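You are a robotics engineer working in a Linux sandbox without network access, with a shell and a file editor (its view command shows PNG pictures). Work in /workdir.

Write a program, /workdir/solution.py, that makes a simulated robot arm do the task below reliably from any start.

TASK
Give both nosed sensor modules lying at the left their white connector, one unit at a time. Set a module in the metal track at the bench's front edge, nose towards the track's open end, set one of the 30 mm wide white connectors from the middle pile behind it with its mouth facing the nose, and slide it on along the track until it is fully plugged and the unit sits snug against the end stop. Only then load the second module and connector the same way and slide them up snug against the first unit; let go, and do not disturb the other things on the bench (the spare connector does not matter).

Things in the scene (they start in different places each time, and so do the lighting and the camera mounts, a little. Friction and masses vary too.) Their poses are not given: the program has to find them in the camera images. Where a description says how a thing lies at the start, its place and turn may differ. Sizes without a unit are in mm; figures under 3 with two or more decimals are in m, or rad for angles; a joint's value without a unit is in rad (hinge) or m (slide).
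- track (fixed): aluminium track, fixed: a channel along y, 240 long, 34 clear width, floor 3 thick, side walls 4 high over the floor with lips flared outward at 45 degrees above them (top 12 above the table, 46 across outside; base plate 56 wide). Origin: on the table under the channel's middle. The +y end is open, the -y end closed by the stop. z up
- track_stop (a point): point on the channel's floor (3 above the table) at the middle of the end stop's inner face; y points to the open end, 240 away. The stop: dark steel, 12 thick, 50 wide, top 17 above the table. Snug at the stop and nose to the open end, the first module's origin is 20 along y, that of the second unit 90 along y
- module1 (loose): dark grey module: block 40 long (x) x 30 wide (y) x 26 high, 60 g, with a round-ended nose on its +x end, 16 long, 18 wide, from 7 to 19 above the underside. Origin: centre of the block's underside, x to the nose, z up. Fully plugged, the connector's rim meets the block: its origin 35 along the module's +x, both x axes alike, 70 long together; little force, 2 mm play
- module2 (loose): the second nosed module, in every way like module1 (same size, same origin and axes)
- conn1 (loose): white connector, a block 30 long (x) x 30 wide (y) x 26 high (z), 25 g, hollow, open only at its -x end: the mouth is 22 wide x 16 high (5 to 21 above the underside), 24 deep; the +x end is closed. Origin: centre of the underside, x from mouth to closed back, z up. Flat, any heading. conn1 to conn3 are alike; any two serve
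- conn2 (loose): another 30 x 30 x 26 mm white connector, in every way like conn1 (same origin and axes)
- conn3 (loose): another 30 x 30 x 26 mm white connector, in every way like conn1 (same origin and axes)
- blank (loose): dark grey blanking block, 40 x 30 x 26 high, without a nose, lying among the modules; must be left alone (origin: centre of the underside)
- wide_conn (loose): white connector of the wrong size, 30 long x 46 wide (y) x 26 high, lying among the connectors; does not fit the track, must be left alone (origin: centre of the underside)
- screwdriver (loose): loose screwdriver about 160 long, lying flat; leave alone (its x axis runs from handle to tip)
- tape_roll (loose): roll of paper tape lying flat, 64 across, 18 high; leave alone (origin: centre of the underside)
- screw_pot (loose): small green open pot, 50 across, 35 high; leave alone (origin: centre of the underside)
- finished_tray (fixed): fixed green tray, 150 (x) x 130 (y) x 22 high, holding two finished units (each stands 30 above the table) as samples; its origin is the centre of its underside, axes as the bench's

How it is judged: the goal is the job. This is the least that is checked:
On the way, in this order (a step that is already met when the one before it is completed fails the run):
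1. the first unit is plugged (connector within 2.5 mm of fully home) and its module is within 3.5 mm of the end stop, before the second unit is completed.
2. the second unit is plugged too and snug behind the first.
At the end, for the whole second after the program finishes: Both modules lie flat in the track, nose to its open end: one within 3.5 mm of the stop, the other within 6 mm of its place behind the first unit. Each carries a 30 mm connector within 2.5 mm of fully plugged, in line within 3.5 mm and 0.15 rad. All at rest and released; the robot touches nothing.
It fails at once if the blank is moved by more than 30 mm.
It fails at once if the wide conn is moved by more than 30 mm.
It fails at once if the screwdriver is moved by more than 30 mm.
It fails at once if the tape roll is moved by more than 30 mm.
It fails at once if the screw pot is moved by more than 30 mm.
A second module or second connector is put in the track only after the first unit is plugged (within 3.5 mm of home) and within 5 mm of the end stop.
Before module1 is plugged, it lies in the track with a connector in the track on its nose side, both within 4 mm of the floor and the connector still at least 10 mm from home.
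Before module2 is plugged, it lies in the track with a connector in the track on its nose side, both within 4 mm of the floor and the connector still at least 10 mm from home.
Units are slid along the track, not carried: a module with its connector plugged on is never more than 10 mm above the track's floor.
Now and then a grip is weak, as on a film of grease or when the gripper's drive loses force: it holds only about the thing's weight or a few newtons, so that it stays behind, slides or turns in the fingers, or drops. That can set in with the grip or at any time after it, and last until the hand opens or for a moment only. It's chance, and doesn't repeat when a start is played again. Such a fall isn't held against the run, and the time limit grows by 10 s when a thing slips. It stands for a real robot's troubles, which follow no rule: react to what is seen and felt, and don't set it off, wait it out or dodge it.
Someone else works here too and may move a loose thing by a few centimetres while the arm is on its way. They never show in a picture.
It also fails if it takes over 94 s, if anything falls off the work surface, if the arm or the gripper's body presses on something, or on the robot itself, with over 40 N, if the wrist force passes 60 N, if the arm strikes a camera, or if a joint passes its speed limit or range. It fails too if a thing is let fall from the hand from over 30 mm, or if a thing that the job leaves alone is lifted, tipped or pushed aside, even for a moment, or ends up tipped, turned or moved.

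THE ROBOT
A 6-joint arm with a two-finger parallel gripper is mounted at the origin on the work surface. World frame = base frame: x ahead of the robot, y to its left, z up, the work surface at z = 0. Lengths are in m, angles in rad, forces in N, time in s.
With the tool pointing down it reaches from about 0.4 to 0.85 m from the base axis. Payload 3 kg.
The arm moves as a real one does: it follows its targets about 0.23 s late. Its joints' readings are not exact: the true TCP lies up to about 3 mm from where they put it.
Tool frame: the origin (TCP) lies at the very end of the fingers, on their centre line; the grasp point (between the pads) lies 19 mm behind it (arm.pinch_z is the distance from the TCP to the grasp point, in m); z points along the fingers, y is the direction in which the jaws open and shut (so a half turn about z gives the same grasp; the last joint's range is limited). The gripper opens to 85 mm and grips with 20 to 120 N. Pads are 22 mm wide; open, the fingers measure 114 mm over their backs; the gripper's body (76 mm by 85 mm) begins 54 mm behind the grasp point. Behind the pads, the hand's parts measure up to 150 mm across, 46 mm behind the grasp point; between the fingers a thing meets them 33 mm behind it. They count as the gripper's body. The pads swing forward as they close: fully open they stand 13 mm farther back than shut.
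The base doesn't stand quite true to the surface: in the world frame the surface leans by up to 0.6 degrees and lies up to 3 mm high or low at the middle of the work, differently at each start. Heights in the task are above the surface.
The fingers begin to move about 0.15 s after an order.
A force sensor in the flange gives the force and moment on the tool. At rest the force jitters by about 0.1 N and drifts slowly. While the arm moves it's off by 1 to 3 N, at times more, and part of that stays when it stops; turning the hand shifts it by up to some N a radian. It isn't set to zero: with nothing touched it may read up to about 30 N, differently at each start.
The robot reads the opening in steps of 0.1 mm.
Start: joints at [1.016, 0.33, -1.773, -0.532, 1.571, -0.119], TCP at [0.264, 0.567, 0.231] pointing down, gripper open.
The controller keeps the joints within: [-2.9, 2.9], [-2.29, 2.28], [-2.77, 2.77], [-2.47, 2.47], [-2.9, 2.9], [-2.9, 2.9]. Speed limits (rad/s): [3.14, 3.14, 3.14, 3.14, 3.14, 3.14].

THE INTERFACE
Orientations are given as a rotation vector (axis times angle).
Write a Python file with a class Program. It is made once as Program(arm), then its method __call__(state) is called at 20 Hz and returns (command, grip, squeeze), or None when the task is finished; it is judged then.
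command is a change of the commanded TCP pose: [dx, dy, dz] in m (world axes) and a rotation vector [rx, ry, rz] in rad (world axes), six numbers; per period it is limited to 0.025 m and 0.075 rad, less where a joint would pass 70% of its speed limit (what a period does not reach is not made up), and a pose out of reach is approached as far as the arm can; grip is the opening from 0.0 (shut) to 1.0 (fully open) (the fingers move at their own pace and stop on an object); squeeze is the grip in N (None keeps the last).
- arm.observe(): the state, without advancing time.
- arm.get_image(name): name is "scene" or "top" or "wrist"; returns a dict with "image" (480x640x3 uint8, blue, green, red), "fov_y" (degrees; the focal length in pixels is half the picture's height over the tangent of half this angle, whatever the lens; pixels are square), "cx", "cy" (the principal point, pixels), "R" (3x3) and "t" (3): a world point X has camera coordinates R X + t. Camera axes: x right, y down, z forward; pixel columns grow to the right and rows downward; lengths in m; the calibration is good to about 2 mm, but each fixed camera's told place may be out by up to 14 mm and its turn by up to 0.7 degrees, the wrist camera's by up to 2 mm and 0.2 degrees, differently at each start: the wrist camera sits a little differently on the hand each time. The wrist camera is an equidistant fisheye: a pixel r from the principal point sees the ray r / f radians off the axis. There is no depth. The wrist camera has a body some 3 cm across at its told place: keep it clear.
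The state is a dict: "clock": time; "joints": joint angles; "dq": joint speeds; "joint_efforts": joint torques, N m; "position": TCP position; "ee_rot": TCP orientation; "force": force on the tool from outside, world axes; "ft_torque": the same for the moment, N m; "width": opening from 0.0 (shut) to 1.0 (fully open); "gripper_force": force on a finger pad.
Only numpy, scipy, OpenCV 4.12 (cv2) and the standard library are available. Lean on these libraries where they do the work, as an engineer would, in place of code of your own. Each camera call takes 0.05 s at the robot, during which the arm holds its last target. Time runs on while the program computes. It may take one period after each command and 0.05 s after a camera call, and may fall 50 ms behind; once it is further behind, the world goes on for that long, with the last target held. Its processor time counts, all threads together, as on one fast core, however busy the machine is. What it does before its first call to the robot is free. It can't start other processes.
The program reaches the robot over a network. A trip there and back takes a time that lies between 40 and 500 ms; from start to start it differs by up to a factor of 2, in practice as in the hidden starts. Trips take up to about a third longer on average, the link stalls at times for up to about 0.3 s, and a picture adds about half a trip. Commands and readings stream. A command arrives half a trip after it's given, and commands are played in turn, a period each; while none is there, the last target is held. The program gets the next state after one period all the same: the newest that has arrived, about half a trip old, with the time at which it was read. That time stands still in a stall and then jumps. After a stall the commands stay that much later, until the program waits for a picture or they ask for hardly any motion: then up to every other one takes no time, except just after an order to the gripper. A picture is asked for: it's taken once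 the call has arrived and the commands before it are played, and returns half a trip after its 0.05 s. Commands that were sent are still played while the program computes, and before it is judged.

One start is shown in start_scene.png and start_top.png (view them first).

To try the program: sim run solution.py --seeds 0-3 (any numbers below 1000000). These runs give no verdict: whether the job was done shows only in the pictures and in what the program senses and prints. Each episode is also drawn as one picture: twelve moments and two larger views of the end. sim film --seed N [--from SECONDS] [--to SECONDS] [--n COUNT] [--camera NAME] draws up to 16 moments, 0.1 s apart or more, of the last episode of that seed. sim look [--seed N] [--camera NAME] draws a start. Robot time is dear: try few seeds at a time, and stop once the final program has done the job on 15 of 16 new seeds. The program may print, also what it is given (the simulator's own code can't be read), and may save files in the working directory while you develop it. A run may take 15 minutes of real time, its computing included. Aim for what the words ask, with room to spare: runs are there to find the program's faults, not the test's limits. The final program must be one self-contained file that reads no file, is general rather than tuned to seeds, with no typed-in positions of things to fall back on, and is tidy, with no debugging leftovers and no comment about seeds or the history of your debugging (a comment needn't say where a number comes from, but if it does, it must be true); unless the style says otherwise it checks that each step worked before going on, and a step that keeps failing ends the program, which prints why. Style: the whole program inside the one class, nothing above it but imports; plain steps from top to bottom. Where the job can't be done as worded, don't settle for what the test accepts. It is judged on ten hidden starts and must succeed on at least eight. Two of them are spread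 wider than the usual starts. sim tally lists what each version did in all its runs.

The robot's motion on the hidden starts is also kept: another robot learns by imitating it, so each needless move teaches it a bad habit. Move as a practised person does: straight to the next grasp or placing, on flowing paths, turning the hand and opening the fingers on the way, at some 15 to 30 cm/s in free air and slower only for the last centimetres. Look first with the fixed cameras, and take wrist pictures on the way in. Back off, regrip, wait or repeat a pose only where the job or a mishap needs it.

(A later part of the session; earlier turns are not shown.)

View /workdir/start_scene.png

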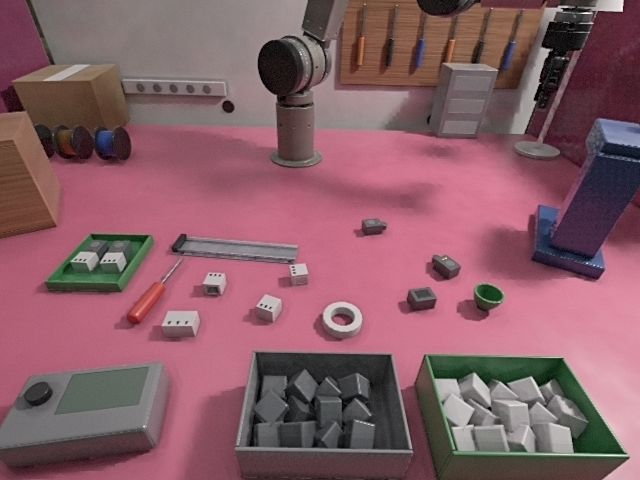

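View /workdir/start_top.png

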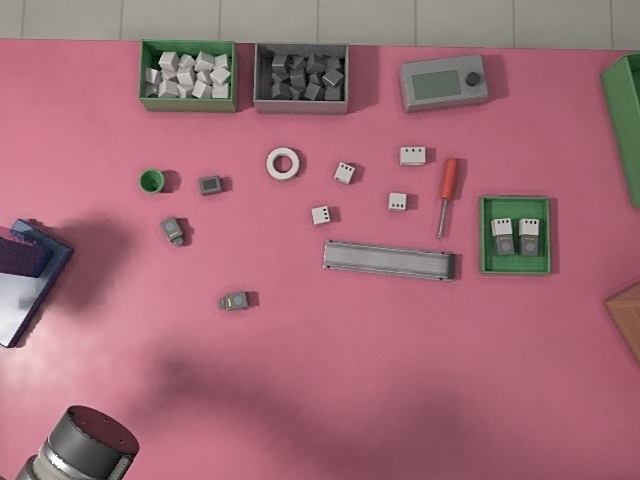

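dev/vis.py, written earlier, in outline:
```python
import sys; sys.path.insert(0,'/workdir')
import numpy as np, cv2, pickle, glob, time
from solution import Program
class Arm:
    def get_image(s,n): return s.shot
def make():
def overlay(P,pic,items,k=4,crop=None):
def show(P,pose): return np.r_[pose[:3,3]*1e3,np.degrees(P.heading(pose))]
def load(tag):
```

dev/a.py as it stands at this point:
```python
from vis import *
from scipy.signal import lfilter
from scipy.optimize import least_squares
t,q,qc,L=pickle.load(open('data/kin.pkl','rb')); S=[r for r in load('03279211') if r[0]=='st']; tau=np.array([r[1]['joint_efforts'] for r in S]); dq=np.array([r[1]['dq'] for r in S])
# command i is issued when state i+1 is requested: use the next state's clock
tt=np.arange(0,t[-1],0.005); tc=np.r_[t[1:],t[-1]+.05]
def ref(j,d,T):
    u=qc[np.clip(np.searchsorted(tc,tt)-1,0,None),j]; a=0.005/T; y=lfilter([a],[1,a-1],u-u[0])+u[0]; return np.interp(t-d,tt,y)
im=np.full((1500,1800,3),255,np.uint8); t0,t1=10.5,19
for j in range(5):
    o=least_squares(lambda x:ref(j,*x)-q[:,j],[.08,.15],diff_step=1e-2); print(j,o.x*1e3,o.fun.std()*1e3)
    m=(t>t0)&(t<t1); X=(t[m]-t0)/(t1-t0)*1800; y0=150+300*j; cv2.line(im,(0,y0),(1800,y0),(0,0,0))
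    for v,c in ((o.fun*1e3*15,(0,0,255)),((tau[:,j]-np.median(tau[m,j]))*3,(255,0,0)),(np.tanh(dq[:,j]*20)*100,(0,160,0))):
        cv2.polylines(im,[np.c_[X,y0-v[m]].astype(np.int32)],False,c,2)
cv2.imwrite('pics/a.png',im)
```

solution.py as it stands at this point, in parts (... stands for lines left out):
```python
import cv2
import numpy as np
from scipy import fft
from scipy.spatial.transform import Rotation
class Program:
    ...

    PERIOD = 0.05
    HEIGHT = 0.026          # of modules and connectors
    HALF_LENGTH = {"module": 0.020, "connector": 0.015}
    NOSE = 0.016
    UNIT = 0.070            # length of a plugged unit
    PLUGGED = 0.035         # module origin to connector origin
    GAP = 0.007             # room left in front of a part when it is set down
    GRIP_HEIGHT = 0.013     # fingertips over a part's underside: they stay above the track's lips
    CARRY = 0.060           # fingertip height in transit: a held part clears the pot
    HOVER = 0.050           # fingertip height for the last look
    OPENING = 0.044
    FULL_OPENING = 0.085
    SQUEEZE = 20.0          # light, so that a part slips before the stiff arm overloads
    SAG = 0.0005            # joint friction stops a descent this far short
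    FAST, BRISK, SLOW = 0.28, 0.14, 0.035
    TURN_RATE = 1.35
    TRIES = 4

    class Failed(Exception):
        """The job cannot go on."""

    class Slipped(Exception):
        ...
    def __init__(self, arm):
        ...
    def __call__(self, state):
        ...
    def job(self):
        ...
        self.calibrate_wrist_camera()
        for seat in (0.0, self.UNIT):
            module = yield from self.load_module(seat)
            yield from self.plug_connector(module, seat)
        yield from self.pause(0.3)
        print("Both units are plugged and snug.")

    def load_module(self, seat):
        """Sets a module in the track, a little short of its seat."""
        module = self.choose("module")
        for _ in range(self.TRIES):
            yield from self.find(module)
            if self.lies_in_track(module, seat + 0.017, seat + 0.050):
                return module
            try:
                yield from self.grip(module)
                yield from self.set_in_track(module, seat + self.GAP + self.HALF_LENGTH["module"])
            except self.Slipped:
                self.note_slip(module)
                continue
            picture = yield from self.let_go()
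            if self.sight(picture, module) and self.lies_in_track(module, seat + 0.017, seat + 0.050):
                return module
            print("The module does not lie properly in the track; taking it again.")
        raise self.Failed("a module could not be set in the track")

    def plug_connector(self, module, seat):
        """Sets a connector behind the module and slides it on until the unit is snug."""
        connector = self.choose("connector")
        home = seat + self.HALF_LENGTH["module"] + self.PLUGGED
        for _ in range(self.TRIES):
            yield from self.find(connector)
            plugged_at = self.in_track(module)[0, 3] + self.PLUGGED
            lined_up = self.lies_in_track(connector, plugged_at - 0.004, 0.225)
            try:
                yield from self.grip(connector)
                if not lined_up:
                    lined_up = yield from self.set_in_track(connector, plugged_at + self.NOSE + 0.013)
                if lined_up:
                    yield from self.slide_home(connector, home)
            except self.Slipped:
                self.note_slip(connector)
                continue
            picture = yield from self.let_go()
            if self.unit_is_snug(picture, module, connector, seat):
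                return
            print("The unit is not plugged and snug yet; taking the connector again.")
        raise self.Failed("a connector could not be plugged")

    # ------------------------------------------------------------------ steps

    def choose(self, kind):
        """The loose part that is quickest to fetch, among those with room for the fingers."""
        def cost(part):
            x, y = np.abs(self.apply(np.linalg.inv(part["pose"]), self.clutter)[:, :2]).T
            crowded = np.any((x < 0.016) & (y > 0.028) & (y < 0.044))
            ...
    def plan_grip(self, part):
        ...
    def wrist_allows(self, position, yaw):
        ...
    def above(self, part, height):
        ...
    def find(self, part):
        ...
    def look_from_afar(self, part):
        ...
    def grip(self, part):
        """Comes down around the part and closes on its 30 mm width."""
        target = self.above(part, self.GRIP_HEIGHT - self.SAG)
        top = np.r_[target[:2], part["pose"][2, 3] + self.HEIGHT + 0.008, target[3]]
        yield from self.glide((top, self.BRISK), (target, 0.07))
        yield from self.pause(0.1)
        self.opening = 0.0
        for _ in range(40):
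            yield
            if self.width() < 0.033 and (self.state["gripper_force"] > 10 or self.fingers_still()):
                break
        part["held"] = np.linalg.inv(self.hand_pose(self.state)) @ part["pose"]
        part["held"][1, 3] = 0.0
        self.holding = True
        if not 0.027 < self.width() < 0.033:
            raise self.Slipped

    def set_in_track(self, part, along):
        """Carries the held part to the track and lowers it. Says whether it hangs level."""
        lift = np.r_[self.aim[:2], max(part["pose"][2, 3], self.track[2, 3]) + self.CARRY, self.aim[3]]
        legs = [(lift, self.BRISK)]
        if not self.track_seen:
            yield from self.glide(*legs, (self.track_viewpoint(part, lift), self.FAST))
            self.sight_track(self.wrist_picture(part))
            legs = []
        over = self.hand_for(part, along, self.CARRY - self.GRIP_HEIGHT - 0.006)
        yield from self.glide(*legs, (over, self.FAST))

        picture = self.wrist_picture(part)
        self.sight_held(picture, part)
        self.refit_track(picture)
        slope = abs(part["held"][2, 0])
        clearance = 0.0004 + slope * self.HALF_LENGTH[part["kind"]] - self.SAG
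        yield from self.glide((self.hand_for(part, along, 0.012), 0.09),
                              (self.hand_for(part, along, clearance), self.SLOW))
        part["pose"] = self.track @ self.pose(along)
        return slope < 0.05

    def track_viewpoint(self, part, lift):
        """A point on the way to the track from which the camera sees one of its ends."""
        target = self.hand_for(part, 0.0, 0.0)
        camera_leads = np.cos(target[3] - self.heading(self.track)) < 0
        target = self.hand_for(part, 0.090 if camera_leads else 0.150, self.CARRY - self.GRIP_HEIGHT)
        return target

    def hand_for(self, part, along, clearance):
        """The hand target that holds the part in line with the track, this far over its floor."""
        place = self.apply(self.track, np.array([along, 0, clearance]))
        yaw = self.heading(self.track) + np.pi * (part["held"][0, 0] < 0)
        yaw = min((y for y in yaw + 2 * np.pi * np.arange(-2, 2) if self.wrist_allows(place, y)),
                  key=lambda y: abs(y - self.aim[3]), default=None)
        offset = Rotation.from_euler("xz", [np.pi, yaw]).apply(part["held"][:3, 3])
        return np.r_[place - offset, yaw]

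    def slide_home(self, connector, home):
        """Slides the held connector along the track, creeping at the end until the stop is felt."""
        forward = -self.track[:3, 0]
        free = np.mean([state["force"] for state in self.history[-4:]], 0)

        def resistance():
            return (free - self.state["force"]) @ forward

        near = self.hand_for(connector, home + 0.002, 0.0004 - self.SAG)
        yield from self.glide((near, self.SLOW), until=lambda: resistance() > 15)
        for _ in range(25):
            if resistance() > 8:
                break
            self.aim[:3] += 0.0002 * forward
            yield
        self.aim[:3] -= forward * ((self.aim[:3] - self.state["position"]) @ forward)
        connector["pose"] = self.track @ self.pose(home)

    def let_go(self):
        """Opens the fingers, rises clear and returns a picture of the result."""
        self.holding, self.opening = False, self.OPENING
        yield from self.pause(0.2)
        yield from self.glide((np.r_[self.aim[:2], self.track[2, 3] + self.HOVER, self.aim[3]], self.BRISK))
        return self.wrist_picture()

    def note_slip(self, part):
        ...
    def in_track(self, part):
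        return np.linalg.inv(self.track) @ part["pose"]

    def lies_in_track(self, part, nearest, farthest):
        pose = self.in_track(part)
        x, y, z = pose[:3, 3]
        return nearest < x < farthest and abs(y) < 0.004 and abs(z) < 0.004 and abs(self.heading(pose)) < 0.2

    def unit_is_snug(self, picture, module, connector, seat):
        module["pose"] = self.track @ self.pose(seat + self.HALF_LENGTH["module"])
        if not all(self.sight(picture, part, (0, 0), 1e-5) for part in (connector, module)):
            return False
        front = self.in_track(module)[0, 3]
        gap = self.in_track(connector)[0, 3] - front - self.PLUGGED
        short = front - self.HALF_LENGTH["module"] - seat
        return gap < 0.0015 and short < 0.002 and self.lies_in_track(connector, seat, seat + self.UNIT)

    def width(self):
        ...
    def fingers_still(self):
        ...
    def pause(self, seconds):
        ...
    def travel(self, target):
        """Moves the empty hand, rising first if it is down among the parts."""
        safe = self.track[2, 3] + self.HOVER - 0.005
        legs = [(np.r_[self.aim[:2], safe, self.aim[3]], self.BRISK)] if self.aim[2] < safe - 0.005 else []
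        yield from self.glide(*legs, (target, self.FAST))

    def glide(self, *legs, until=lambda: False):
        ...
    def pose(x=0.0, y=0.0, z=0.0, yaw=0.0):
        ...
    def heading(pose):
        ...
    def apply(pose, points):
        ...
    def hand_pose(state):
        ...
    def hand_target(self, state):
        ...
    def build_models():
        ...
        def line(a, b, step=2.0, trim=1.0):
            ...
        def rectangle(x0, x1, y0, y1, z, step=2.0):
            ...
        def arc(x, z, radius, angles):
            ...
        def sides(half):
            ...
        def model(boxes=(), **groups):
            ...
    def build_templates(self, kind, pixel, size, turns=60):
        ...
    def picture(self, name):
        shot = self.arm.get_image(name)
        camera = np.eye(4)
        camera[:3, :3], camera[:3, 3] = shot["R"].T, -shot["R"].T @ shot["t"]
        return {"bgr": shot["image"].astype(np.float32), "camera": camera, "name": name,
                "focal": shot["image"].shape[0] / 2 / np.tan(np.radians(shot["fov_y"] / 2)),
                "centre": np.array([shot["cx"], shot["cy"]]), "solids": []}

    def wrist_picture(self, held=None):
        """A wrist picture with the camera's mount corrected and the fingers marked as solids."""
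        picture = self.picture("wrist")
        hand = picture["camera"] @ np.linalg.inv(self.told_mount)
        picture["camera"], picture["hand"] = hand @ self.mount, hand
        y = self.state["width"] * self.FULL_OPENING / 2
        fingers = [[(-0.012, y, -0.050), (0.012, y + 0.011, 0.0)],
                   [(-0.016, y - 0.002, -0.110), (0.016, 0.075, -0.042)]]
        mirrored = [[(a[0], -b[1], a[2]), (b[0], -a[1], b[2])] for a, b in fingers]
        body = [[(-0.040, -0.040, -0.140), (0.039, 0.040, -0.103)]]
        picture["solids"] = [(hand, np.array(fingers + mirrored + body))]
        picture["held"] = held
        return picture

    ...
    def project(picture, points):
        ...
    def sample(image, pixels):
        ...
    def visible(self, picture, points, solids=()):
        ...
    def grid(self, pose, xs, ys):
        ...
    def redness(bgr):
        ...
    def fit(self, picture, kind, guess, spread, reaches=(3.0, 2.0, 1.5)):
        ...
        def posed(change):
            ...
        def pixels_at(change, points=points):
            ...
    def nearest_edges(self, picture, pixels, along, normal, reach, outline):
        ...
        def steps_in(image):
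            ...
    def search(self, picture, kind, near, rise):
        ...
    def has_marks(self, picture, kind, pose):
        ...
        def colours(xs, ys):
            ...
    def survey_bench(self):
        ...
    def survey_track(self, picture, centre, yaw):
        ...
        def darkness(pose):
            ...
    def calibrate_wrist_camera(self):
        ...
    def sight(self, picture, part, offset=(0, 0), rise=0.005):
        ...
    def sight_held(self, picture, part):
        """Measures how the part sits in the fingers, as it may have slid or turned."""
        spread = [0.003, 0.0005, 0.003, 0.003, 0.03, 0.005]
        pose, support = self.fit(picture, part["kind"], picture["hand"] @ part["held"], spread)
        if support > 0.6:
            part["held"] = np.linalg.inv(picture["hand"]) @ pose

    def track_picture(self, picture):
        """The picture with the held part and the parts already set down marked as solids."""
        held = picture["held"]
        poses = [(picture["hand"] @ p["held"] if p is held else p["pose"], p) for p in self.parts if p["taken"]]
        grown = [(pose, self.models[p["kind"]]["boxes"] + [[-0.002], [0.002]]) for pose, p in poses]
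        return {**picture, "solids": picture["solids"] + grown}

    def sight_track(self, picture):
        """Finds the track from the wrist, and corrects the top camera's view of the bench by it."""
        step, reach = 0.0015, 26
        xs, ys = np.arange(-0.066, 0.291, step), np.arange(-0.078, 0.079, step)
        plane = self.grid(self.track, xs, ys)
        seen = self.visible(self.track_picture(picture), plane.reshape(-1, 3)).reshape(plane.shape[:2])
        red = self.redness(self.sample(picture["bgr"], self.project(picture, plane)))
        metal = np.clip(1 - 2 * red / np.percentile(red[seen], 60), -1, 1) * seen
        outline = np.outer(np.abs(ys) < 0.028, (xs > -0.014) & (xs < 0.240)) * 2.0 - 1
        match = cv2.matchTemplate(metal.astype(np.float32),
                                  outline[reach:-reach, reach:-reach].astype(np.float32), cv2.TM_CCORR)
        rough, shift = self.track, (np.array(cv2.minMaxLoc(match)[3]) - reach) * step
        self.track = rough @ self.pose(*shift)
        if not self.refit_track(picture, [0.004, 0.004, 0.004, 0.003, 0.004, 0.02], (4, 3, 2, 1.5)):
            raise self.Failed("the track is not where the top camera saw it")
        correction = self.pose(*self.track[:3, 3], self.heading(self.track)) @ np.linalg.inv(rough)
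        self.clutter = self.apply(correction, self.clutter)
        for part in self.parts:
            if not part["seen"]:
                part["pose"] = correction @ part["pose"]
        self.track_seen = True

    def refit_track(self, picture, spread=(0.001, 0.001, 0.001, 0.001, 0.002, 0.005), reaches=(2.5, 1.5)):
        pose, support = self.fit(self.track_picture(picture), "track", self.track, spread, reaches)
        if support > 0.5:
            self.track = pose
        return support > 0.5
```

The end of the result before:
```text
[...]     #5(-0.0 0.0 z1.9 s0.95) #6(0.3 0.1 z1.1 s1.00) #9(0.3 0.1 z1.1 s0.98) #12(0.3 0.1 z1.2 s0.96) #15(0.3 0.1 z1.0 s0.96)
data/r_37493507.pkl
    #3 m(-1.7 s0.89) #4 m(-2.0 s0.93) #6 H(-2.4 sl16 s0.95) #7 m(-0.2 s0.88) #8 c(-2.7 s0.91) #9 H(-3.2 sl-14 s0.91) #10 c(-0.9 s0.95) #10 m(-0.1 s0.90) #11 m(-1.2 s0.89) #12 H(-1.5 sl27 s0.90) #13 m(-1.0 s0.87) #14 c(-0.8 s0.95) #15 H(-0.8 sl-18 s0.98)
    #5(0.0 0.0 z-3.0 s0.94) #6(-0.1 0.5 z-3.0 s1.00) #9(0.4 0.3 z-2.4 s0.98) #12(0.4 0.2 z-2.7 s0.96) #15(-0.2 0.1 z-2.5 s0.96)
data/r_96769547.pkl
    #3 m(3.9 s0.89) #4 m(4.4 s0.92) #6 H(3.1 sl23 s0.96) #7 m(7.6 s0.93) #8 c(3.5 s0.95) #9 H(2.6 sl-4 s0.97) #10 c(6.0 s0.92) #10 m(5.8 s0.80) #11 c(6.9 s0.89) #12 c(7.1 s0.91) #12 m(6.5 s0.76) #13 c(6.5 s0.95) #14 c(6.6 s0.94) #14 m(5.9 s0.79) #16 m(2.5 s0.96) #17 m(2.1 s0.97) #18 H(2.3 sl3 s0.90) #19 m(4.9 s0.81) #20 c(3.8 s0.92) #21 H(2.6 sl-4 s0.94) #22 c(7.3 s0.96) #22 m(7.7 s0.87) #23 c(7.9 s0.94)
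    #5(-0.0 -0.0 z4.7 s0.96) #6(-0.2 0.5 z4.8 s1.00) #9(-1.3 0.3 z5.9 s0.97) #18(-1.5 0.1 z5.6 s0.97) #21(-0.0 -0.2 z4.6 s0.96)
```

```bash
cd /workdir; cat > dev/a.py <<'E'
from vis import *
P,a=make(); out=[]
for tag,k in [('03279211',8),('03279211',15),('03279211',11),('96769547',15),('96769547',8),('37493507',11)]:
    p=pics_of(load(tag))[k]; out.append(cv2.resize(p['bgr'].astype(np.uint8)[200:420,200:500],None,fx=2,fy=2,interpolation=cv2.INTER_CUBIC))
cv2.imwrite('pics/a.png',np.vstack([np.hstack(out[:3]),np.hstack(out[3:])]))
E
python3 dev/a.py
```

View /workdir/pics/a.png

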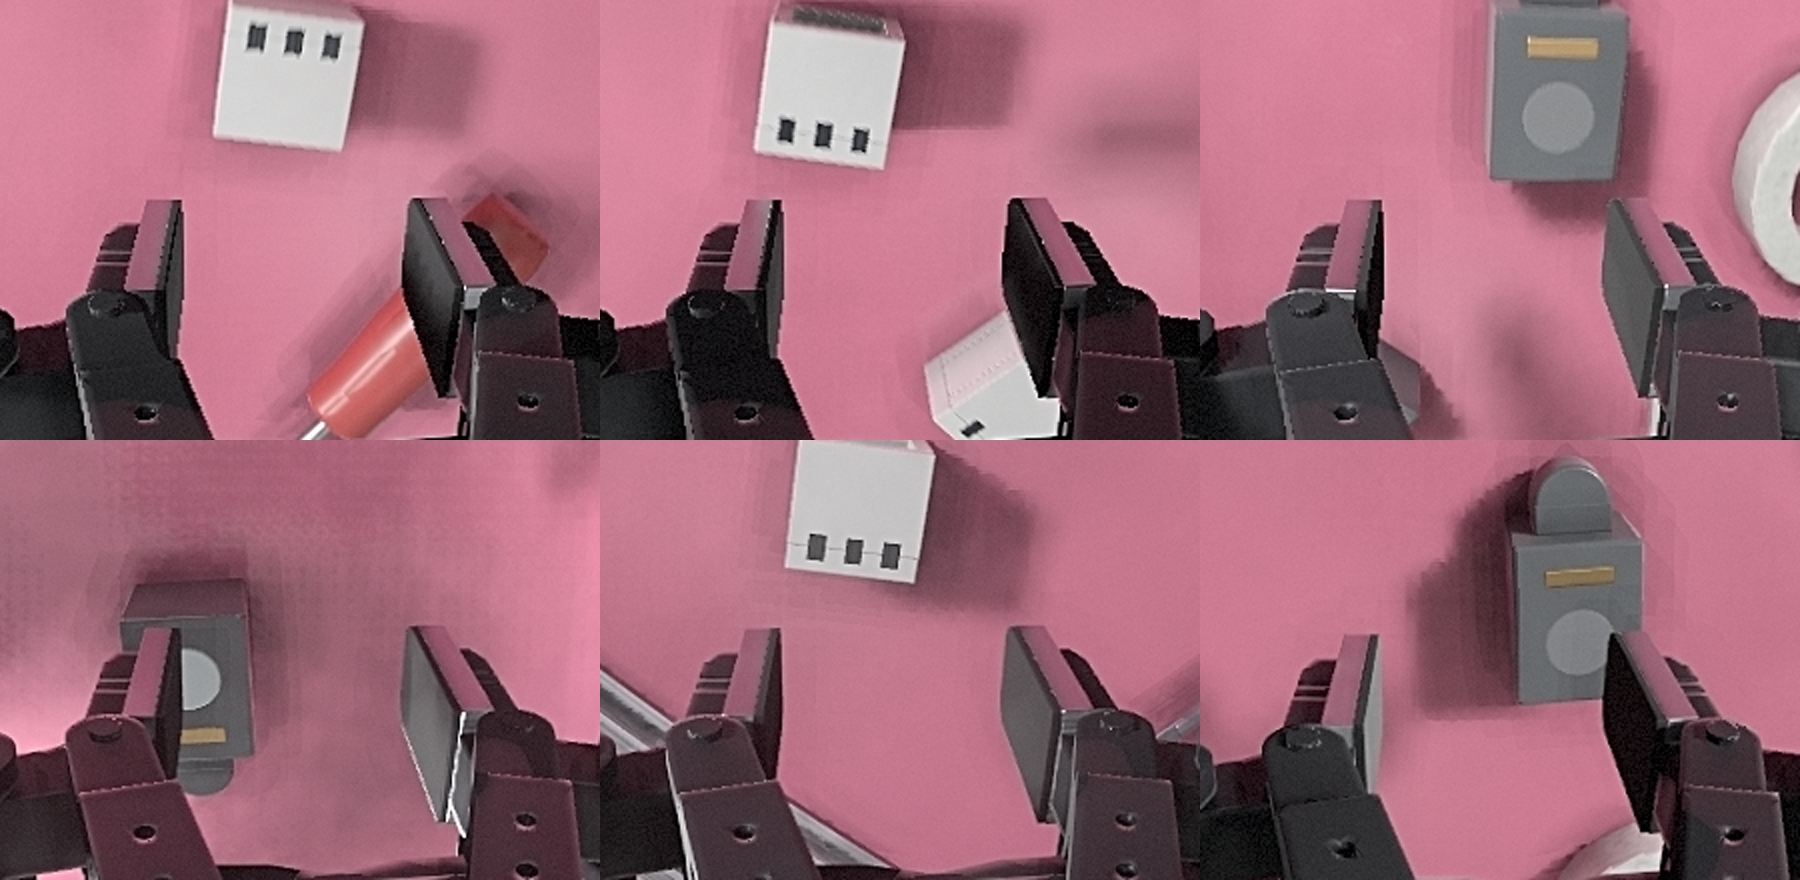

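```bash
cd /workdir; python3 - <<'E'
s=open('solution.py').read()
def rep(a,b):
    global s
    assert s.count(a)==1,(s.count(a),a); s=s.replace(a,b)
def block(a,b,new):
    global s
    i=s.index(a); j=s.index(b,i); s=s[:i]+new+s[j:]
block("    GAP = 0.007","    FAST, BRISK",'''    GRIP_HEIGHT = 0.014     # fingertips over a part's underside
    LIP_CLEARANCE = 0.011   # least height of the fingertips over the track's floor
    PRESS = 0.002           # a set-down aims this far below the floor; the eased fingers slip
    CARRY = 0.060           # fingertip height in transit: a held part clears the pot
    HOVER = 0.050           # fingertip height for the last look
    OPENING = 0.044
    EASED = 0.02974         # opening that leaves about 4 N on the pads, so a part slips at about 10 N
    FULL_OPENING = 0.085
    SQUEEZE = 20.0
''')
block("    def load_module","    # ------------------------------------------------------------------ steps",'''    def load_module(self, seat):
        """Sets a module in the track, a little short of its seat."""
        module = self.choose("module")
        for _ in range(self.TRIES):
            yield from self.find(module)
            if self.module_is_loaded(module, seat):
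                return module
            try:
                yield from self.grip(module)
                yield from self.set_in_track(module, seat + self.HALF_LENGTH["module"] + 0.007)
            except self.Slipped:
                self.note_slip(module)
                continue
            picture = yield from self.let_go()
            if self.sight(picture, module) and self.module_is_loaded(module, seat):
                return module
            print("The module does not lie properly in the track; taking it again.")
        raise self.Failed("a module could not be set in the track")

    def plug_connector(self, module, seat):
        """Sets a connector behind the module and slides it on until the unit is snug."""
        self.track[2, 3] = module["pose"][2, 3]     # the best measure of the floor's height here
        connector = self.choose("connector")
        for _ in range(self.TRIES):
            yield from self.find(connector)
            plugged_at = self.in_track(module)[0, 3] + self.PLUGGED
            try:
                yield from self.grip(connector)
                if not self.lies_in_track(connector, plugged_at - 0.004, 0.225):
                    yield from self.set_in_track(connector, plugged_at + self.NOSE + 0.010)
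                yield from self.slide_home(connector, seat + self.HALF_LENGTH["module"] + self.PLUGGED)
            except self.Slipped:
                self.note_slip(connector)
                continue
            picture = yield from self.let_go()
            if self.unit_is_snug(picture, module, connector, seat):
                return
            print("The unit is not plugged and snug yet; taking the connector again.")
        raise self.Failed("a connector could not be plugged")

''')
rep("self.GRIP_HEIGHT - self.SAG)\n        top","self.GRIP_HEIGHT)\n        top")
block("    def set_in_track","    def hand_for",'''    def set_in_track(self, part, along):
        """Carries the held part to the track and lowers it onto the floor, easing the grip."""
        lift = np.r_[self.aim[:2], max(part["pose"][2, 3], self.track[2, 3]) + self.CARRY, self.aim[3]]
        legs = [(lift, self.BRISK)]
        if not self.track_seen:
            camera_leads = part["held"][0, 0] < 0
            end_in_view = self.hand_for(part, 0.090 if camera_leads else 0.150, self.CARRY)
            yield from self.glide(*legs, (end_in_view, self.FAST))
            self.sight_track(self.wrist_picture(), part)
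            legs = []
        over = self.hand_for(part, along, self.CARRY - 0.006)
        over[:2] *= 1 - 0.003 / np.linalg.norm(over[:2])    # the elbow then reverses early in the descent
        yield from self.arrive(legs, over)

        picture = self.wrist_picture()
        self.sight_held(picture, part)
        self.fit_track(picture, part, [0.001, 0.001, 1e-5, 1e-5, 1e-5, 0.005])
        down = self.hand_for(part, along, self.sliding_height(part))
        for _ in self.glide((down + [0, 0, 0.014, 0], 0.09), (down, self.SLOW)):
            if self.aim[2] < down[2] + 0.016:
                self.opening = self.EASED
            yield
        part["pose"] = self.track @ self.pose(along)

    def sliding_height(self, part):
        return max(part["held"][2, 3] - self.PRESS, self.LIP_CLEARANCE)

''')
rep('''along, clearance):
        """The hand target that holds the part in line with the track, this far over its floor."""
        place = self.apply(self.track, np.array([along, 0, clearance]))''','''along, height):
        """The hand target that holds the part in line with the track, fingertips this far over its floor."""
        place = self.apply(self.track, np.array([along, 0, height]))''')
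rep('''.apply(part["held"][:3, 3])''','''.apply(part["held"][:3, 3] * [1, 1, 0])''')
block("    def slide_home","    def let_go",'''    def slide_home(self, connector, home):
        """Slides the connector along the track in eased fingers, which slip once all is snug."""
        self.opening = self.EASED
        free = self.state["force"]
        height = self.sliding_height(connector)
        yield from self.glide((self.hand_for(connector, home + 0.003, height), 0.045),
                              (self.hand_for(connector, home - 0.002, height), 0.012),
                              until=lambda: np.linalg.norm(self.state["force"] - free) > 35)
        yield from self.pause(0.1)
        connector["pose"] = self.track @ self.pose(home)

''')
rep('''    def unit_is_snug(''','''    def module_is_loaded(self, module, seat):
        snug = seat + self.HALF_LENGTH["module"]
        return self.lies_in_track(module, snug - 0.003, snug + 0.030)

    def unit_is_snug(''')
rep('''        module["pose"] = self.track @ self.pose(seat + self.HALF_LENGTH["module"])\n''','')
rep('''        yield from self.glide(*legs, (target, self.FAST))

''','''        yield from self.arrive(legs, target)

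    def arrive(self, legs, target):
        """Follows the legs and goes on to the target, slowing for a sharp picture there."""
        way = target - (legs[-1][0] if legs else self.aim)
        length = max(np.linalg.norm(way[:3]), abs(way[3]) * self.FAST / self.TURN_RATE, 0.016)
        yield from self.glide(*legs, (target - way * 0.016 / length, self.FAST), (target, 0.07))

''')
rep("def wrist_picture(self, held=None):","def wrist_picture(self):"); rep('''        picture["held"] = held\n''','')
block("    def track_picture","        step, reach = 0.0015",'''    def behind_parts(self, picture, held):
        """The picture with the held part and the parts already set down marked as solids."""
        solids = [(picture["hand"] @ part["held"] if part is held else part["pose"],
                   self.models[part["kind"]]["boxes"] + [[-0.002], [0.002]])
                  for part in self.parts if part["taken"]]
        return {**picture, "solids": picture["solids"] + solids}

    def sight_track(self, picture, held):
        """Finds the track from the wrist, and corrects the top camera's view of the bench by it."""
''')
rep("self.visible(self.track_picture(picture),","self.visible(self.behind_parts(picture, held),")
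rep("self.refit_track(picture, [0.004, 0.004, 0.004, 0.003, 0.004, 0.02], (4, 3, 2, 1.5))","self.fit_track(picture, held, [0.004, 0.004, 0.004, 1e-5, 1e-5, 0.02])")
rep("correction = self.pose(*self.track[:3, 3], self.heading(self.track)) @","correction = self.track @")
s=s[:s.index("    def refit_track")]+'''    def fit_track(self, picture, held, spread):
        pose, support = self.fit(self.behind_parts(picture, held), "track", self.track, spread, (4, 2.5, 1.5))
        if support > 0.5:
            self.track = self.pose(*pose[:3, 3], self.heading(pose))
        return support > 0.5
'''
rep("and abs(z) < 0.004","and abs(z) < 0.005")
open('solution.py','w').write(s)
E
cat > dev/sum.py <<'E'
from vis import *
P,a=make()
for tag in sys.argv[1:]:
    R=load(tag); print(tag); T=None; seg=[]
    for r in R:
        if r[0]=='pic':
            E=[x for x in seg if abs(x[3]-P.EASED)<1e-6]
            if E and r[6] is not None:
                Ti=np.linalg.inv(r[6]); i0=[i for i,x in enumerate(seg) if x is E[0]][0]; A=seg[i0:]; f0=E[0][1]['force']
                p=np.array([P.apply(Ti,x[1]['position']) for x in A])*1e3; F=np.array([Ti[:3,:3]@(x[1]['force']-f0) for x in A]); g=np.array([x[1]['gripper_force'] for x in A])
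                low=(p[:,2]<p[:,2].min()+6)&(g>0.5); c=np.argmax(F[:,2]>3) if F[:,2].max()>3 else None; e=np.argmax(F[:,0]>5) if F[:,0].max()>5 else None
                print('  t%.1f y[%.1f %.1f] zmin %.1f'%(E[0][1]['clock'],p[low,1].min(),p[low,1].max(),p[:,2].min()),'touch z',None if c is None else '%.1f'%p[c,2],'stop x',None if e is None else '%.1f'%p[e,0],'xmin %.1f'%p[low,0].min(),'Fmax',np.abs(F).max(0),'g %.1f'%np.median(g[low]))
            seg=[]
        elif r[0]=='st': seg.append(r)
E
python3 dev/mk.py; sim run dev/run.py --seeds 2-5 | tee data/out.txt; python3 dev/sum.py $(awk '/TAG/{print $2}' data/out.txt)
```

```text
seed 2: ran (37.6 s, 0.13 s of it while the program computed)
  peaks (forces smoothed over 0.04 s; joint_speed as a share of its limit): {'wrist_N': 10.98, 'joint_speed': 0.49}; upsets: ['module1 was moved 19 mm at 5.4 s']
  printed:
    TAG 03279211
    0.00 pads [-1.26  0.06  0.44] 0.91
    1.91 #3 module True [414.66 427.99   1.3   96.32] moved 14.0 trk [581.96 113.77  -1.7   15.77]
    2.83 #4 module True [414.6  428.58   1.27  96.47] moved 0.6 trk [582.53 113.93  -1.73  15.92]
    6.50 #5 track [ 418.52 -170.27    0.74   80.33] 0.91
    7.72 #6 held [-0.16  0.   14.69] -> [ 0.2   0.1  14.06] slope 0.006 sup 0.92 trail
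    7.72 #6 track [ 418.47 -170.27    0.74   80.48] 0.94
    9.74 #7 module True [ 423.   -143.25    1.02   80.27] moved 0.4 trk [27.39 -0.    0.28 -0.22]
    11.52 #8 connector True [ 697.17 -161.98   -0.56    4.92] moved 3.6 trk [  54.26 -273.5    -1.58  -75.56]
    14.75 #9 held [-0.08  0.   14.71] -> [ 0.45  0.05 14.69] slope -0.007 sup 0.90 trail
    14.75 #9 track [ 418.75 -170.31    1.02   80.6 ] 0.93
    18.27 #10 connector True [ 428.5  -116.79    1.02   80.64] moved 1.1 trk [54.4  -0.88  0.    0.04]
    18.27 #10 module True [ 422.09 -150.42    1.02   80.41] moved 7.2 trk [20.17 -0.05  0.   -0.19]
    20.43 #11 module True [602.69 249.     0.56  53.94] moved 17.7 trk [ 443.73 -112.97   -0.46  -26.66]
    21.27 #12 module True [602.71 248.53   0.64  53.76] moved 0.5 trk [ 443.27 -113.06   -0.38  -26.84]
    24.78 #13 held [-0.37  0.   15.01] -> [ 0.3   0.1  14.38] slope -0.000 sup 0.96 trail
    24.78 #13 track [ 418.93 -169.88    1.02   80.57] 0.89
    26.82 #14 module True [435.07 -74.39   1.61  80.39] moved 0.3 trk [96.85 -0.28  0.59 -0.18]
    28.72 #15 connector True [691.4   10.12  -0.29 171.09] moved 2.4 trk [ 222.2  -239.3    -1.89   90.52]
    32.02 #16 held [-0.19  0.   14.97] -> [-0.55  0.24 15.71] slope 0.004 sup 0.92 lead
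    32.02 #16 track [ 418.17 -170.54    1.61   80.51] 0.98
    35.71 #17 connector True [438.75 -47.47   1.61  80.52] moved 0.2 trk [124.78   0.    -0.     0.01]
    35.71 #17 module True [432.45 -82.07   1.61  81.02] moved 8.1 trk [89.61  0.51  0.    0.51]
    Both units are plugged and snug.
seed 3: ran (38.68 s, 0.12 s of it while the program computed)
  peaks (forces smoothed over 0.04 s; joint_speed as a share of its limit): {'wrist_N': 11.87, 'joint_speed': 0.5}; upsets: ['module1 was moved 25 mm at 1.5 s']
  printed:
    TAG 37493507
    0.00 pads [ 0.35 -0.13 -0.46] 0.99
    2.37 #3 module True [496.78 297.05  -0.71  68.98] moved 31.0 trk [548.65 -98.58  -3.71 -22.99]
    3.36 #4 module True [497.1  296.83  -2.36  69.31] moved 0.4 trk [548.42 -98.9   -5.36 -22.66]
    6.94 #5 track [ 414.94 -246.45   -2.57   91.84] 0.93
    8.03 #6 held [-0.59  0.   14.98] -> [-0.22  0.06 14.48] slope 0.011 sup 0.95 trail
    8.03 #6 track [ 414.69 -246.46   -2.57   91.88] 1.00
    10.09 #7 module True [ 414.04 -218.5     0.03   91.9 ] moved 1.0 trk [27.97 -0.28  2.6   0.02]
    11.53 #8 connector True [567.27 -67.88  -2.37  64.59] moved 0.7 trk [ 173.47 -158.36   -2.4   -27.29]
    14.39 #9 held [-0.37  0.   14.9 ] -> [-0.18  0.16 15.47] slope -0.013 sup 0.90 trail
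    14.39 #9 track [ 415.1  -246.45    0.03   91.85] 0.48
    17.92 #10 connector True [ 412.34 -191.78    0.03   91.78] moved 0.6 trk [54.72  0.55 -0.   -0.1 ]
    17.92 #10 module True [ 414.34 -225.74    0.03   91.92] moved 7.2 trk [20.72 -0.33  0.    0.04]
    20.30 #11 module False [603.72 224.02  -5.57 148.86] moved 0.0 trk [ 464.01 -204.39   -5.6    56.97]
    21.25 #12 module True [603.99 221.52  -4.08 149.33] moved 2.5 trk [ 461.51 -204.57   -4.11   57.45]
    22.19 #13 module True [604.14 221.97  -2.7  149.33] moved 0.5 trk [ 461.95 -204.74   -2.73   57.45]
    25.93 #14 held [-0.27  0.   14.61] -> [-0.37  0.13 13.03] slope 0.016 sup 0.94 trail
    25.93 #14 track [ 414.74 -246.71    0.03   91.78] 0.61
    27.98 #15 module True [ 411.11 -149.27   -1.23   91.51] moved 0.8 trk [97.5   0.6  -1.26 -0.27]
    29.85 #16 connector True [702.15 -80.78  -0.55  -2.08] moved 1.2 trk [ 156.93 -292.42    0.68  -93.85]
    33.24 #17 held [-0.28  0.   14.96] -> [ 0.41  0.15 14.95] slope -0.012 sup 0.95 trail
    33.24 #17 track [ 414.72 -246.48   -1.23   91.74] 0.88
    36.80 #18 connector True [ 410.17 -122.35   -1.23   91.29] moved 1.1 trk [124.21   0.79   0.    -0.44]
    36.80 #18 module True [ 411.07 -156.68   -1.23   91.62] moved 7.4 trk [89.87  0.92  0.   -0.12]
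    Both units are plugged and snug.
seed 4: ran (37.07 s, 0.15 s of it while the program computed)
  peaks (forces smoothed over 0.04 s; joint_speed as a share of its limit): {'wrist_N': 20.95, 'joint_speed': 0.54}
  printed:
    TAG 96769547
    0.00 pads [ 0.61 -0.15  1.91] 0.91
    2.17 #3 module True [403.88 269.93   2.01  71.63] moved 8.5 trk [430.55  89.7   -0.99  -8.25]
    3.12 #4 module True [404.14 270.61   3.46  71.49] moved 0.7 trk [431.26  89.57   0.46  -8.38]
    6.22 #5 track [ 426.84 -175.6     4.6    80.26] 0.94
    7.45 #6 held [-0.42  0.   14.82] -> [-0.4   0.03 14.79] slope 0.017 sup 0.91 trail
    7.45 #6 track [ 426.61 -175.57    4.6    80.46] 1.00
    9.47 #7 module True [ 431.83 -148.66    7.41   80.73] moved 0.8 trk [27.4  -0.69  2.81  0.27]
    10.88 #8 connector True [ 564.59  -37.28    3.51 -156.73] moved 0.8 trk [ 159.25 -113.15   -3.9   122.81]
    14.48 #9 held [-0.41  0.   14.92] -> [-0.65  0.18 15.58] slope -0.003 sup 0.92 lead
    14.48 #9 track [ 426.92 -176.56    7.41   80.4 ] 0.83
    18.02 #10 connector True [ 436.44 -122.42    7.41   80.31] moved 0.4 trk [54.97 -0.35 -0.   -0.08]
    18.02 #10 module True [ 430.16 -156.73    7.41   80.19] moved 8.2 trk [20.09  0.11  0.   -0.21]
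    20.60 #11 module True [432.05 409.78   2.75 143.89] moved 2.7 trk [578.97  92.76  -4.67  63.49]
    24.58 #12 held [-0.14  0.   15.02] -> [-0.54  0.17 15.54] slope 0.000 sup 0.90 lead
    24.58 #12 track [ 426.9  -176.58    7.41   80.38] 0.74
    26.56 #13 module True [443.16 -80.34   4.58  79.74] moved 0.6 trk [97.6   0.05 -2.83 -0.64]
    28.19 #14 connector True [560.82 112.09   3.6  -25.44] moved 1.3 trk [ 306.99  -83.8    -0.99 -105.82]
    31.64 #15 held [-0.23  0.   14.92] -> [-0.41  0.02 15.87] slope 0.002 sup 0.99 trail
    31.64 #15 track [ 427.15 -175.66    4.58   80.42] 0.94
    35.12 #16 connector True [450.15 -53.98   4.58  80.86] moved 2.7 trk [123.81  -2.43   0.     0.44]
    35.12 #16 module True [442.46 -88.8    4.58  79.89] moved 8.5 trk [88.2  -0.64  0.   -0.53]
    Both units are plugged and snug.
seed 5: ran (33.69 s, 0.23 s of it while the program computed)
  peaks (forces smoothed over 0.04 s; joint_speed as a share of its limit): {'wrist_N': 13.05, 'joint_speed': 0.55}
  printed:
    TAG 14889237
    0.00 pads [1.66 0.28 0.75] 0.96
    2.27 #3 module True [412.85 241.31  -1.99 108.43] moved 2.7 trk [333.07  39.8   -4.99  23.31]
    3.33 #4 module True [413.14 241.64  -1.13 108.85] moved 0.4 trk [333.42  39.54  -4.13  23.73]
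    5.97 #5 track [426.28 -97.47   1.56  84.89] 0.95
    7.06 #6 held [-0.16  0.   14.8 ] -> [ 0.04  0.21 14.14] slope 0.010 sup 0.94 trail
    7.06 #6 track [426.12 -97.46   1.56  84.88] 0.99
    9.04 #7 module True [428.43 -69.71   0.9   84.15] moved 0.9 trk [27.84  0.17 -0.67 -0.73]
    10.34 #8 connector True [541.38  60.66  -1.58  39.57] moved 1.9 trk [ 167.77 -100.69   -2.48  -45.31]
    13.19 #9 held [-0.48  0.   14.88] -> [ 0.1   0.14 15.01] slope -0.010 sup 0.90 trail
    13.19 #9 track [426.23 -97.47   0.9   84.9 ] 0.90
    16.72 #10 connector True [431.83 -43.1    0.9   84.95] moved 0.8 trk [54.65 -0.75  0.    0.05]
    16.72 #10 module True [427.61 -77.42   0.9   84.8 ] moved 7.7 trk [20.09  0.41 -0.   -0.1 ]
    18.82 #11 module True [530.92 355.64   1.55  52.58] moved 5.1 trk [460.62 -63.99   0.65 -32.32]
    22.25 #12 held [-0.14  0.   14.78] -> [-0.21  0.17 14.9 ] slope 0.010 sup 0.94 trail
    22.25 #12 track [426.18 -97.18   0.9   84.86] 0.96
    24.26 #13 module True [434.91  -0.55   1.44  84.69] moved 0.0 trk [97.02 -0.05  0.54 -0.17]
    25.55 #14 connector True [521.35 155.63  -1.49  53.07] moved 3.0 trk [260.31 -72.15  -2.93 -31.79]
    28.19 #15 held [-0.48  0.   14.89] -> [ 0.32  0.15 14.12] slope -0.005 sup 0.97 trail
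    28.19 #15 track [426.29 -97.46   1.44  84.89] 0.98
    31.83 #16 connector True [439.75  26.43   1.44  84.71] moved 2.4 trk [124.59  -2.37  -0.    -0.19]
    31.83 #16 module True [435.03  -7.9    1.44  85.05] moved 7.4 trk [89.98 -0.73  0.    0.16]
    Both units are plugged and snug.
seed 2 drawn, picture: /workdir/pics/film_14_2.png
seed 3 drawn, picture: /workdir/pics/film_14_3.png
seed 4 drawn, picture: /workdir/pics/film_14_4.png
seed 5 drawn, picture: /workdir/pics/film_14_5.png
4 run
03279211
  t8.3 y[0.1 1.3] zmin 12.8 touch z 13.6 stop x None xmin 27.1 Fmax [1.01 1.81 7.22] g 3.6
  t15.3 y[-1.1 0.9] zmin 12.2 touch z 15.0 stop x 54.6 xmin 54.4 Fmax [7.9  2.73 9.77] g 4.6
  t25.4 y[-0.1 1.0] zmin 12.9 touch z 14.3 stop x None xmin 96.5 Fmax [1.71 3.05 9.94] g 3.6
  t32.8 y[-2.8 0.7] zmin 14.4 touch z 14.7 stop x 124.1 xmin 123.2 Fmax [9.31 3.97 4.45] g 3.9
37493507
  t8.7 y[-0.4 0.1] zmin 13.0 touch z 15.3 stop x None xmin 27.1 Fmax [ 0.93  2.45 10.46] g 4.6
  t14.9 y[-1.3 0.4] zmin 12.4 touch z 13.2 stop x 54.4 xmin 54.3 Fmax [ 6.81  1.95 10.23] g 3.7
  t26.6 y[0.7 1.2] zmin 11.9 touch z None stop x None xmin 97.4 Fmax [1.13 1.54 1.74] g 3.9
  t33.9 y[-1.0 1.0] zmin 11.3 touch z 14.6 stop x None xmin 123.1 Fmax [ 3.37  2.19 11.04] g 4.7
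96769547
  t8.0 y[-0.8 0.0] zmin 13.4 touch z 17.0 stop x None xmin 27.2 Fmax [ 1.14  3.18 14.55] g 5.6
  t15.1 y[-1.3 0.5] zmin 13.2 touch z 14.6 stop x 54.4 xmin 53.3 Fmax [9.34 2.64 5.68] g 3.7
  t25.2 y[-0.2 -0.1] zmin 14.3 touch z None stop x None xmin 96.6 Fmax [1.16 1.29 1.83] g 3.9
  t32.2 y[-2.5 1.0] zmin 15.0 touch z 16.8 stop x 143.0 xmin 124.7 Fmax [ 7.06 15.6  14.13] g 6.8
14889237
  t7.6 y[0.3 1.0] zmin 12.9 touch z None stop x None xmin 27.2 Fmax [1.53 0.91 0.9 ] g 3.9
  t13.7 y[-1.5 1.0] zmin 13.7 touch z 14.4 stop x 54.3 xmin 53.7 Fmax [8.91 1.57 9.79] g 4.3
  t22.8 y[0.3 0.8] zmin 13.7 touch z 14.6 stop x None xmin 96.8 Fmax [1.33 1.89 6.38] g 3.6
  t28.9 y[-2.7 1.0] zmin 13.1 touch z 13.7 stop x 123.9 xmin 123.8 Fmax [11.44 11.53 10.54] g 5.6
```

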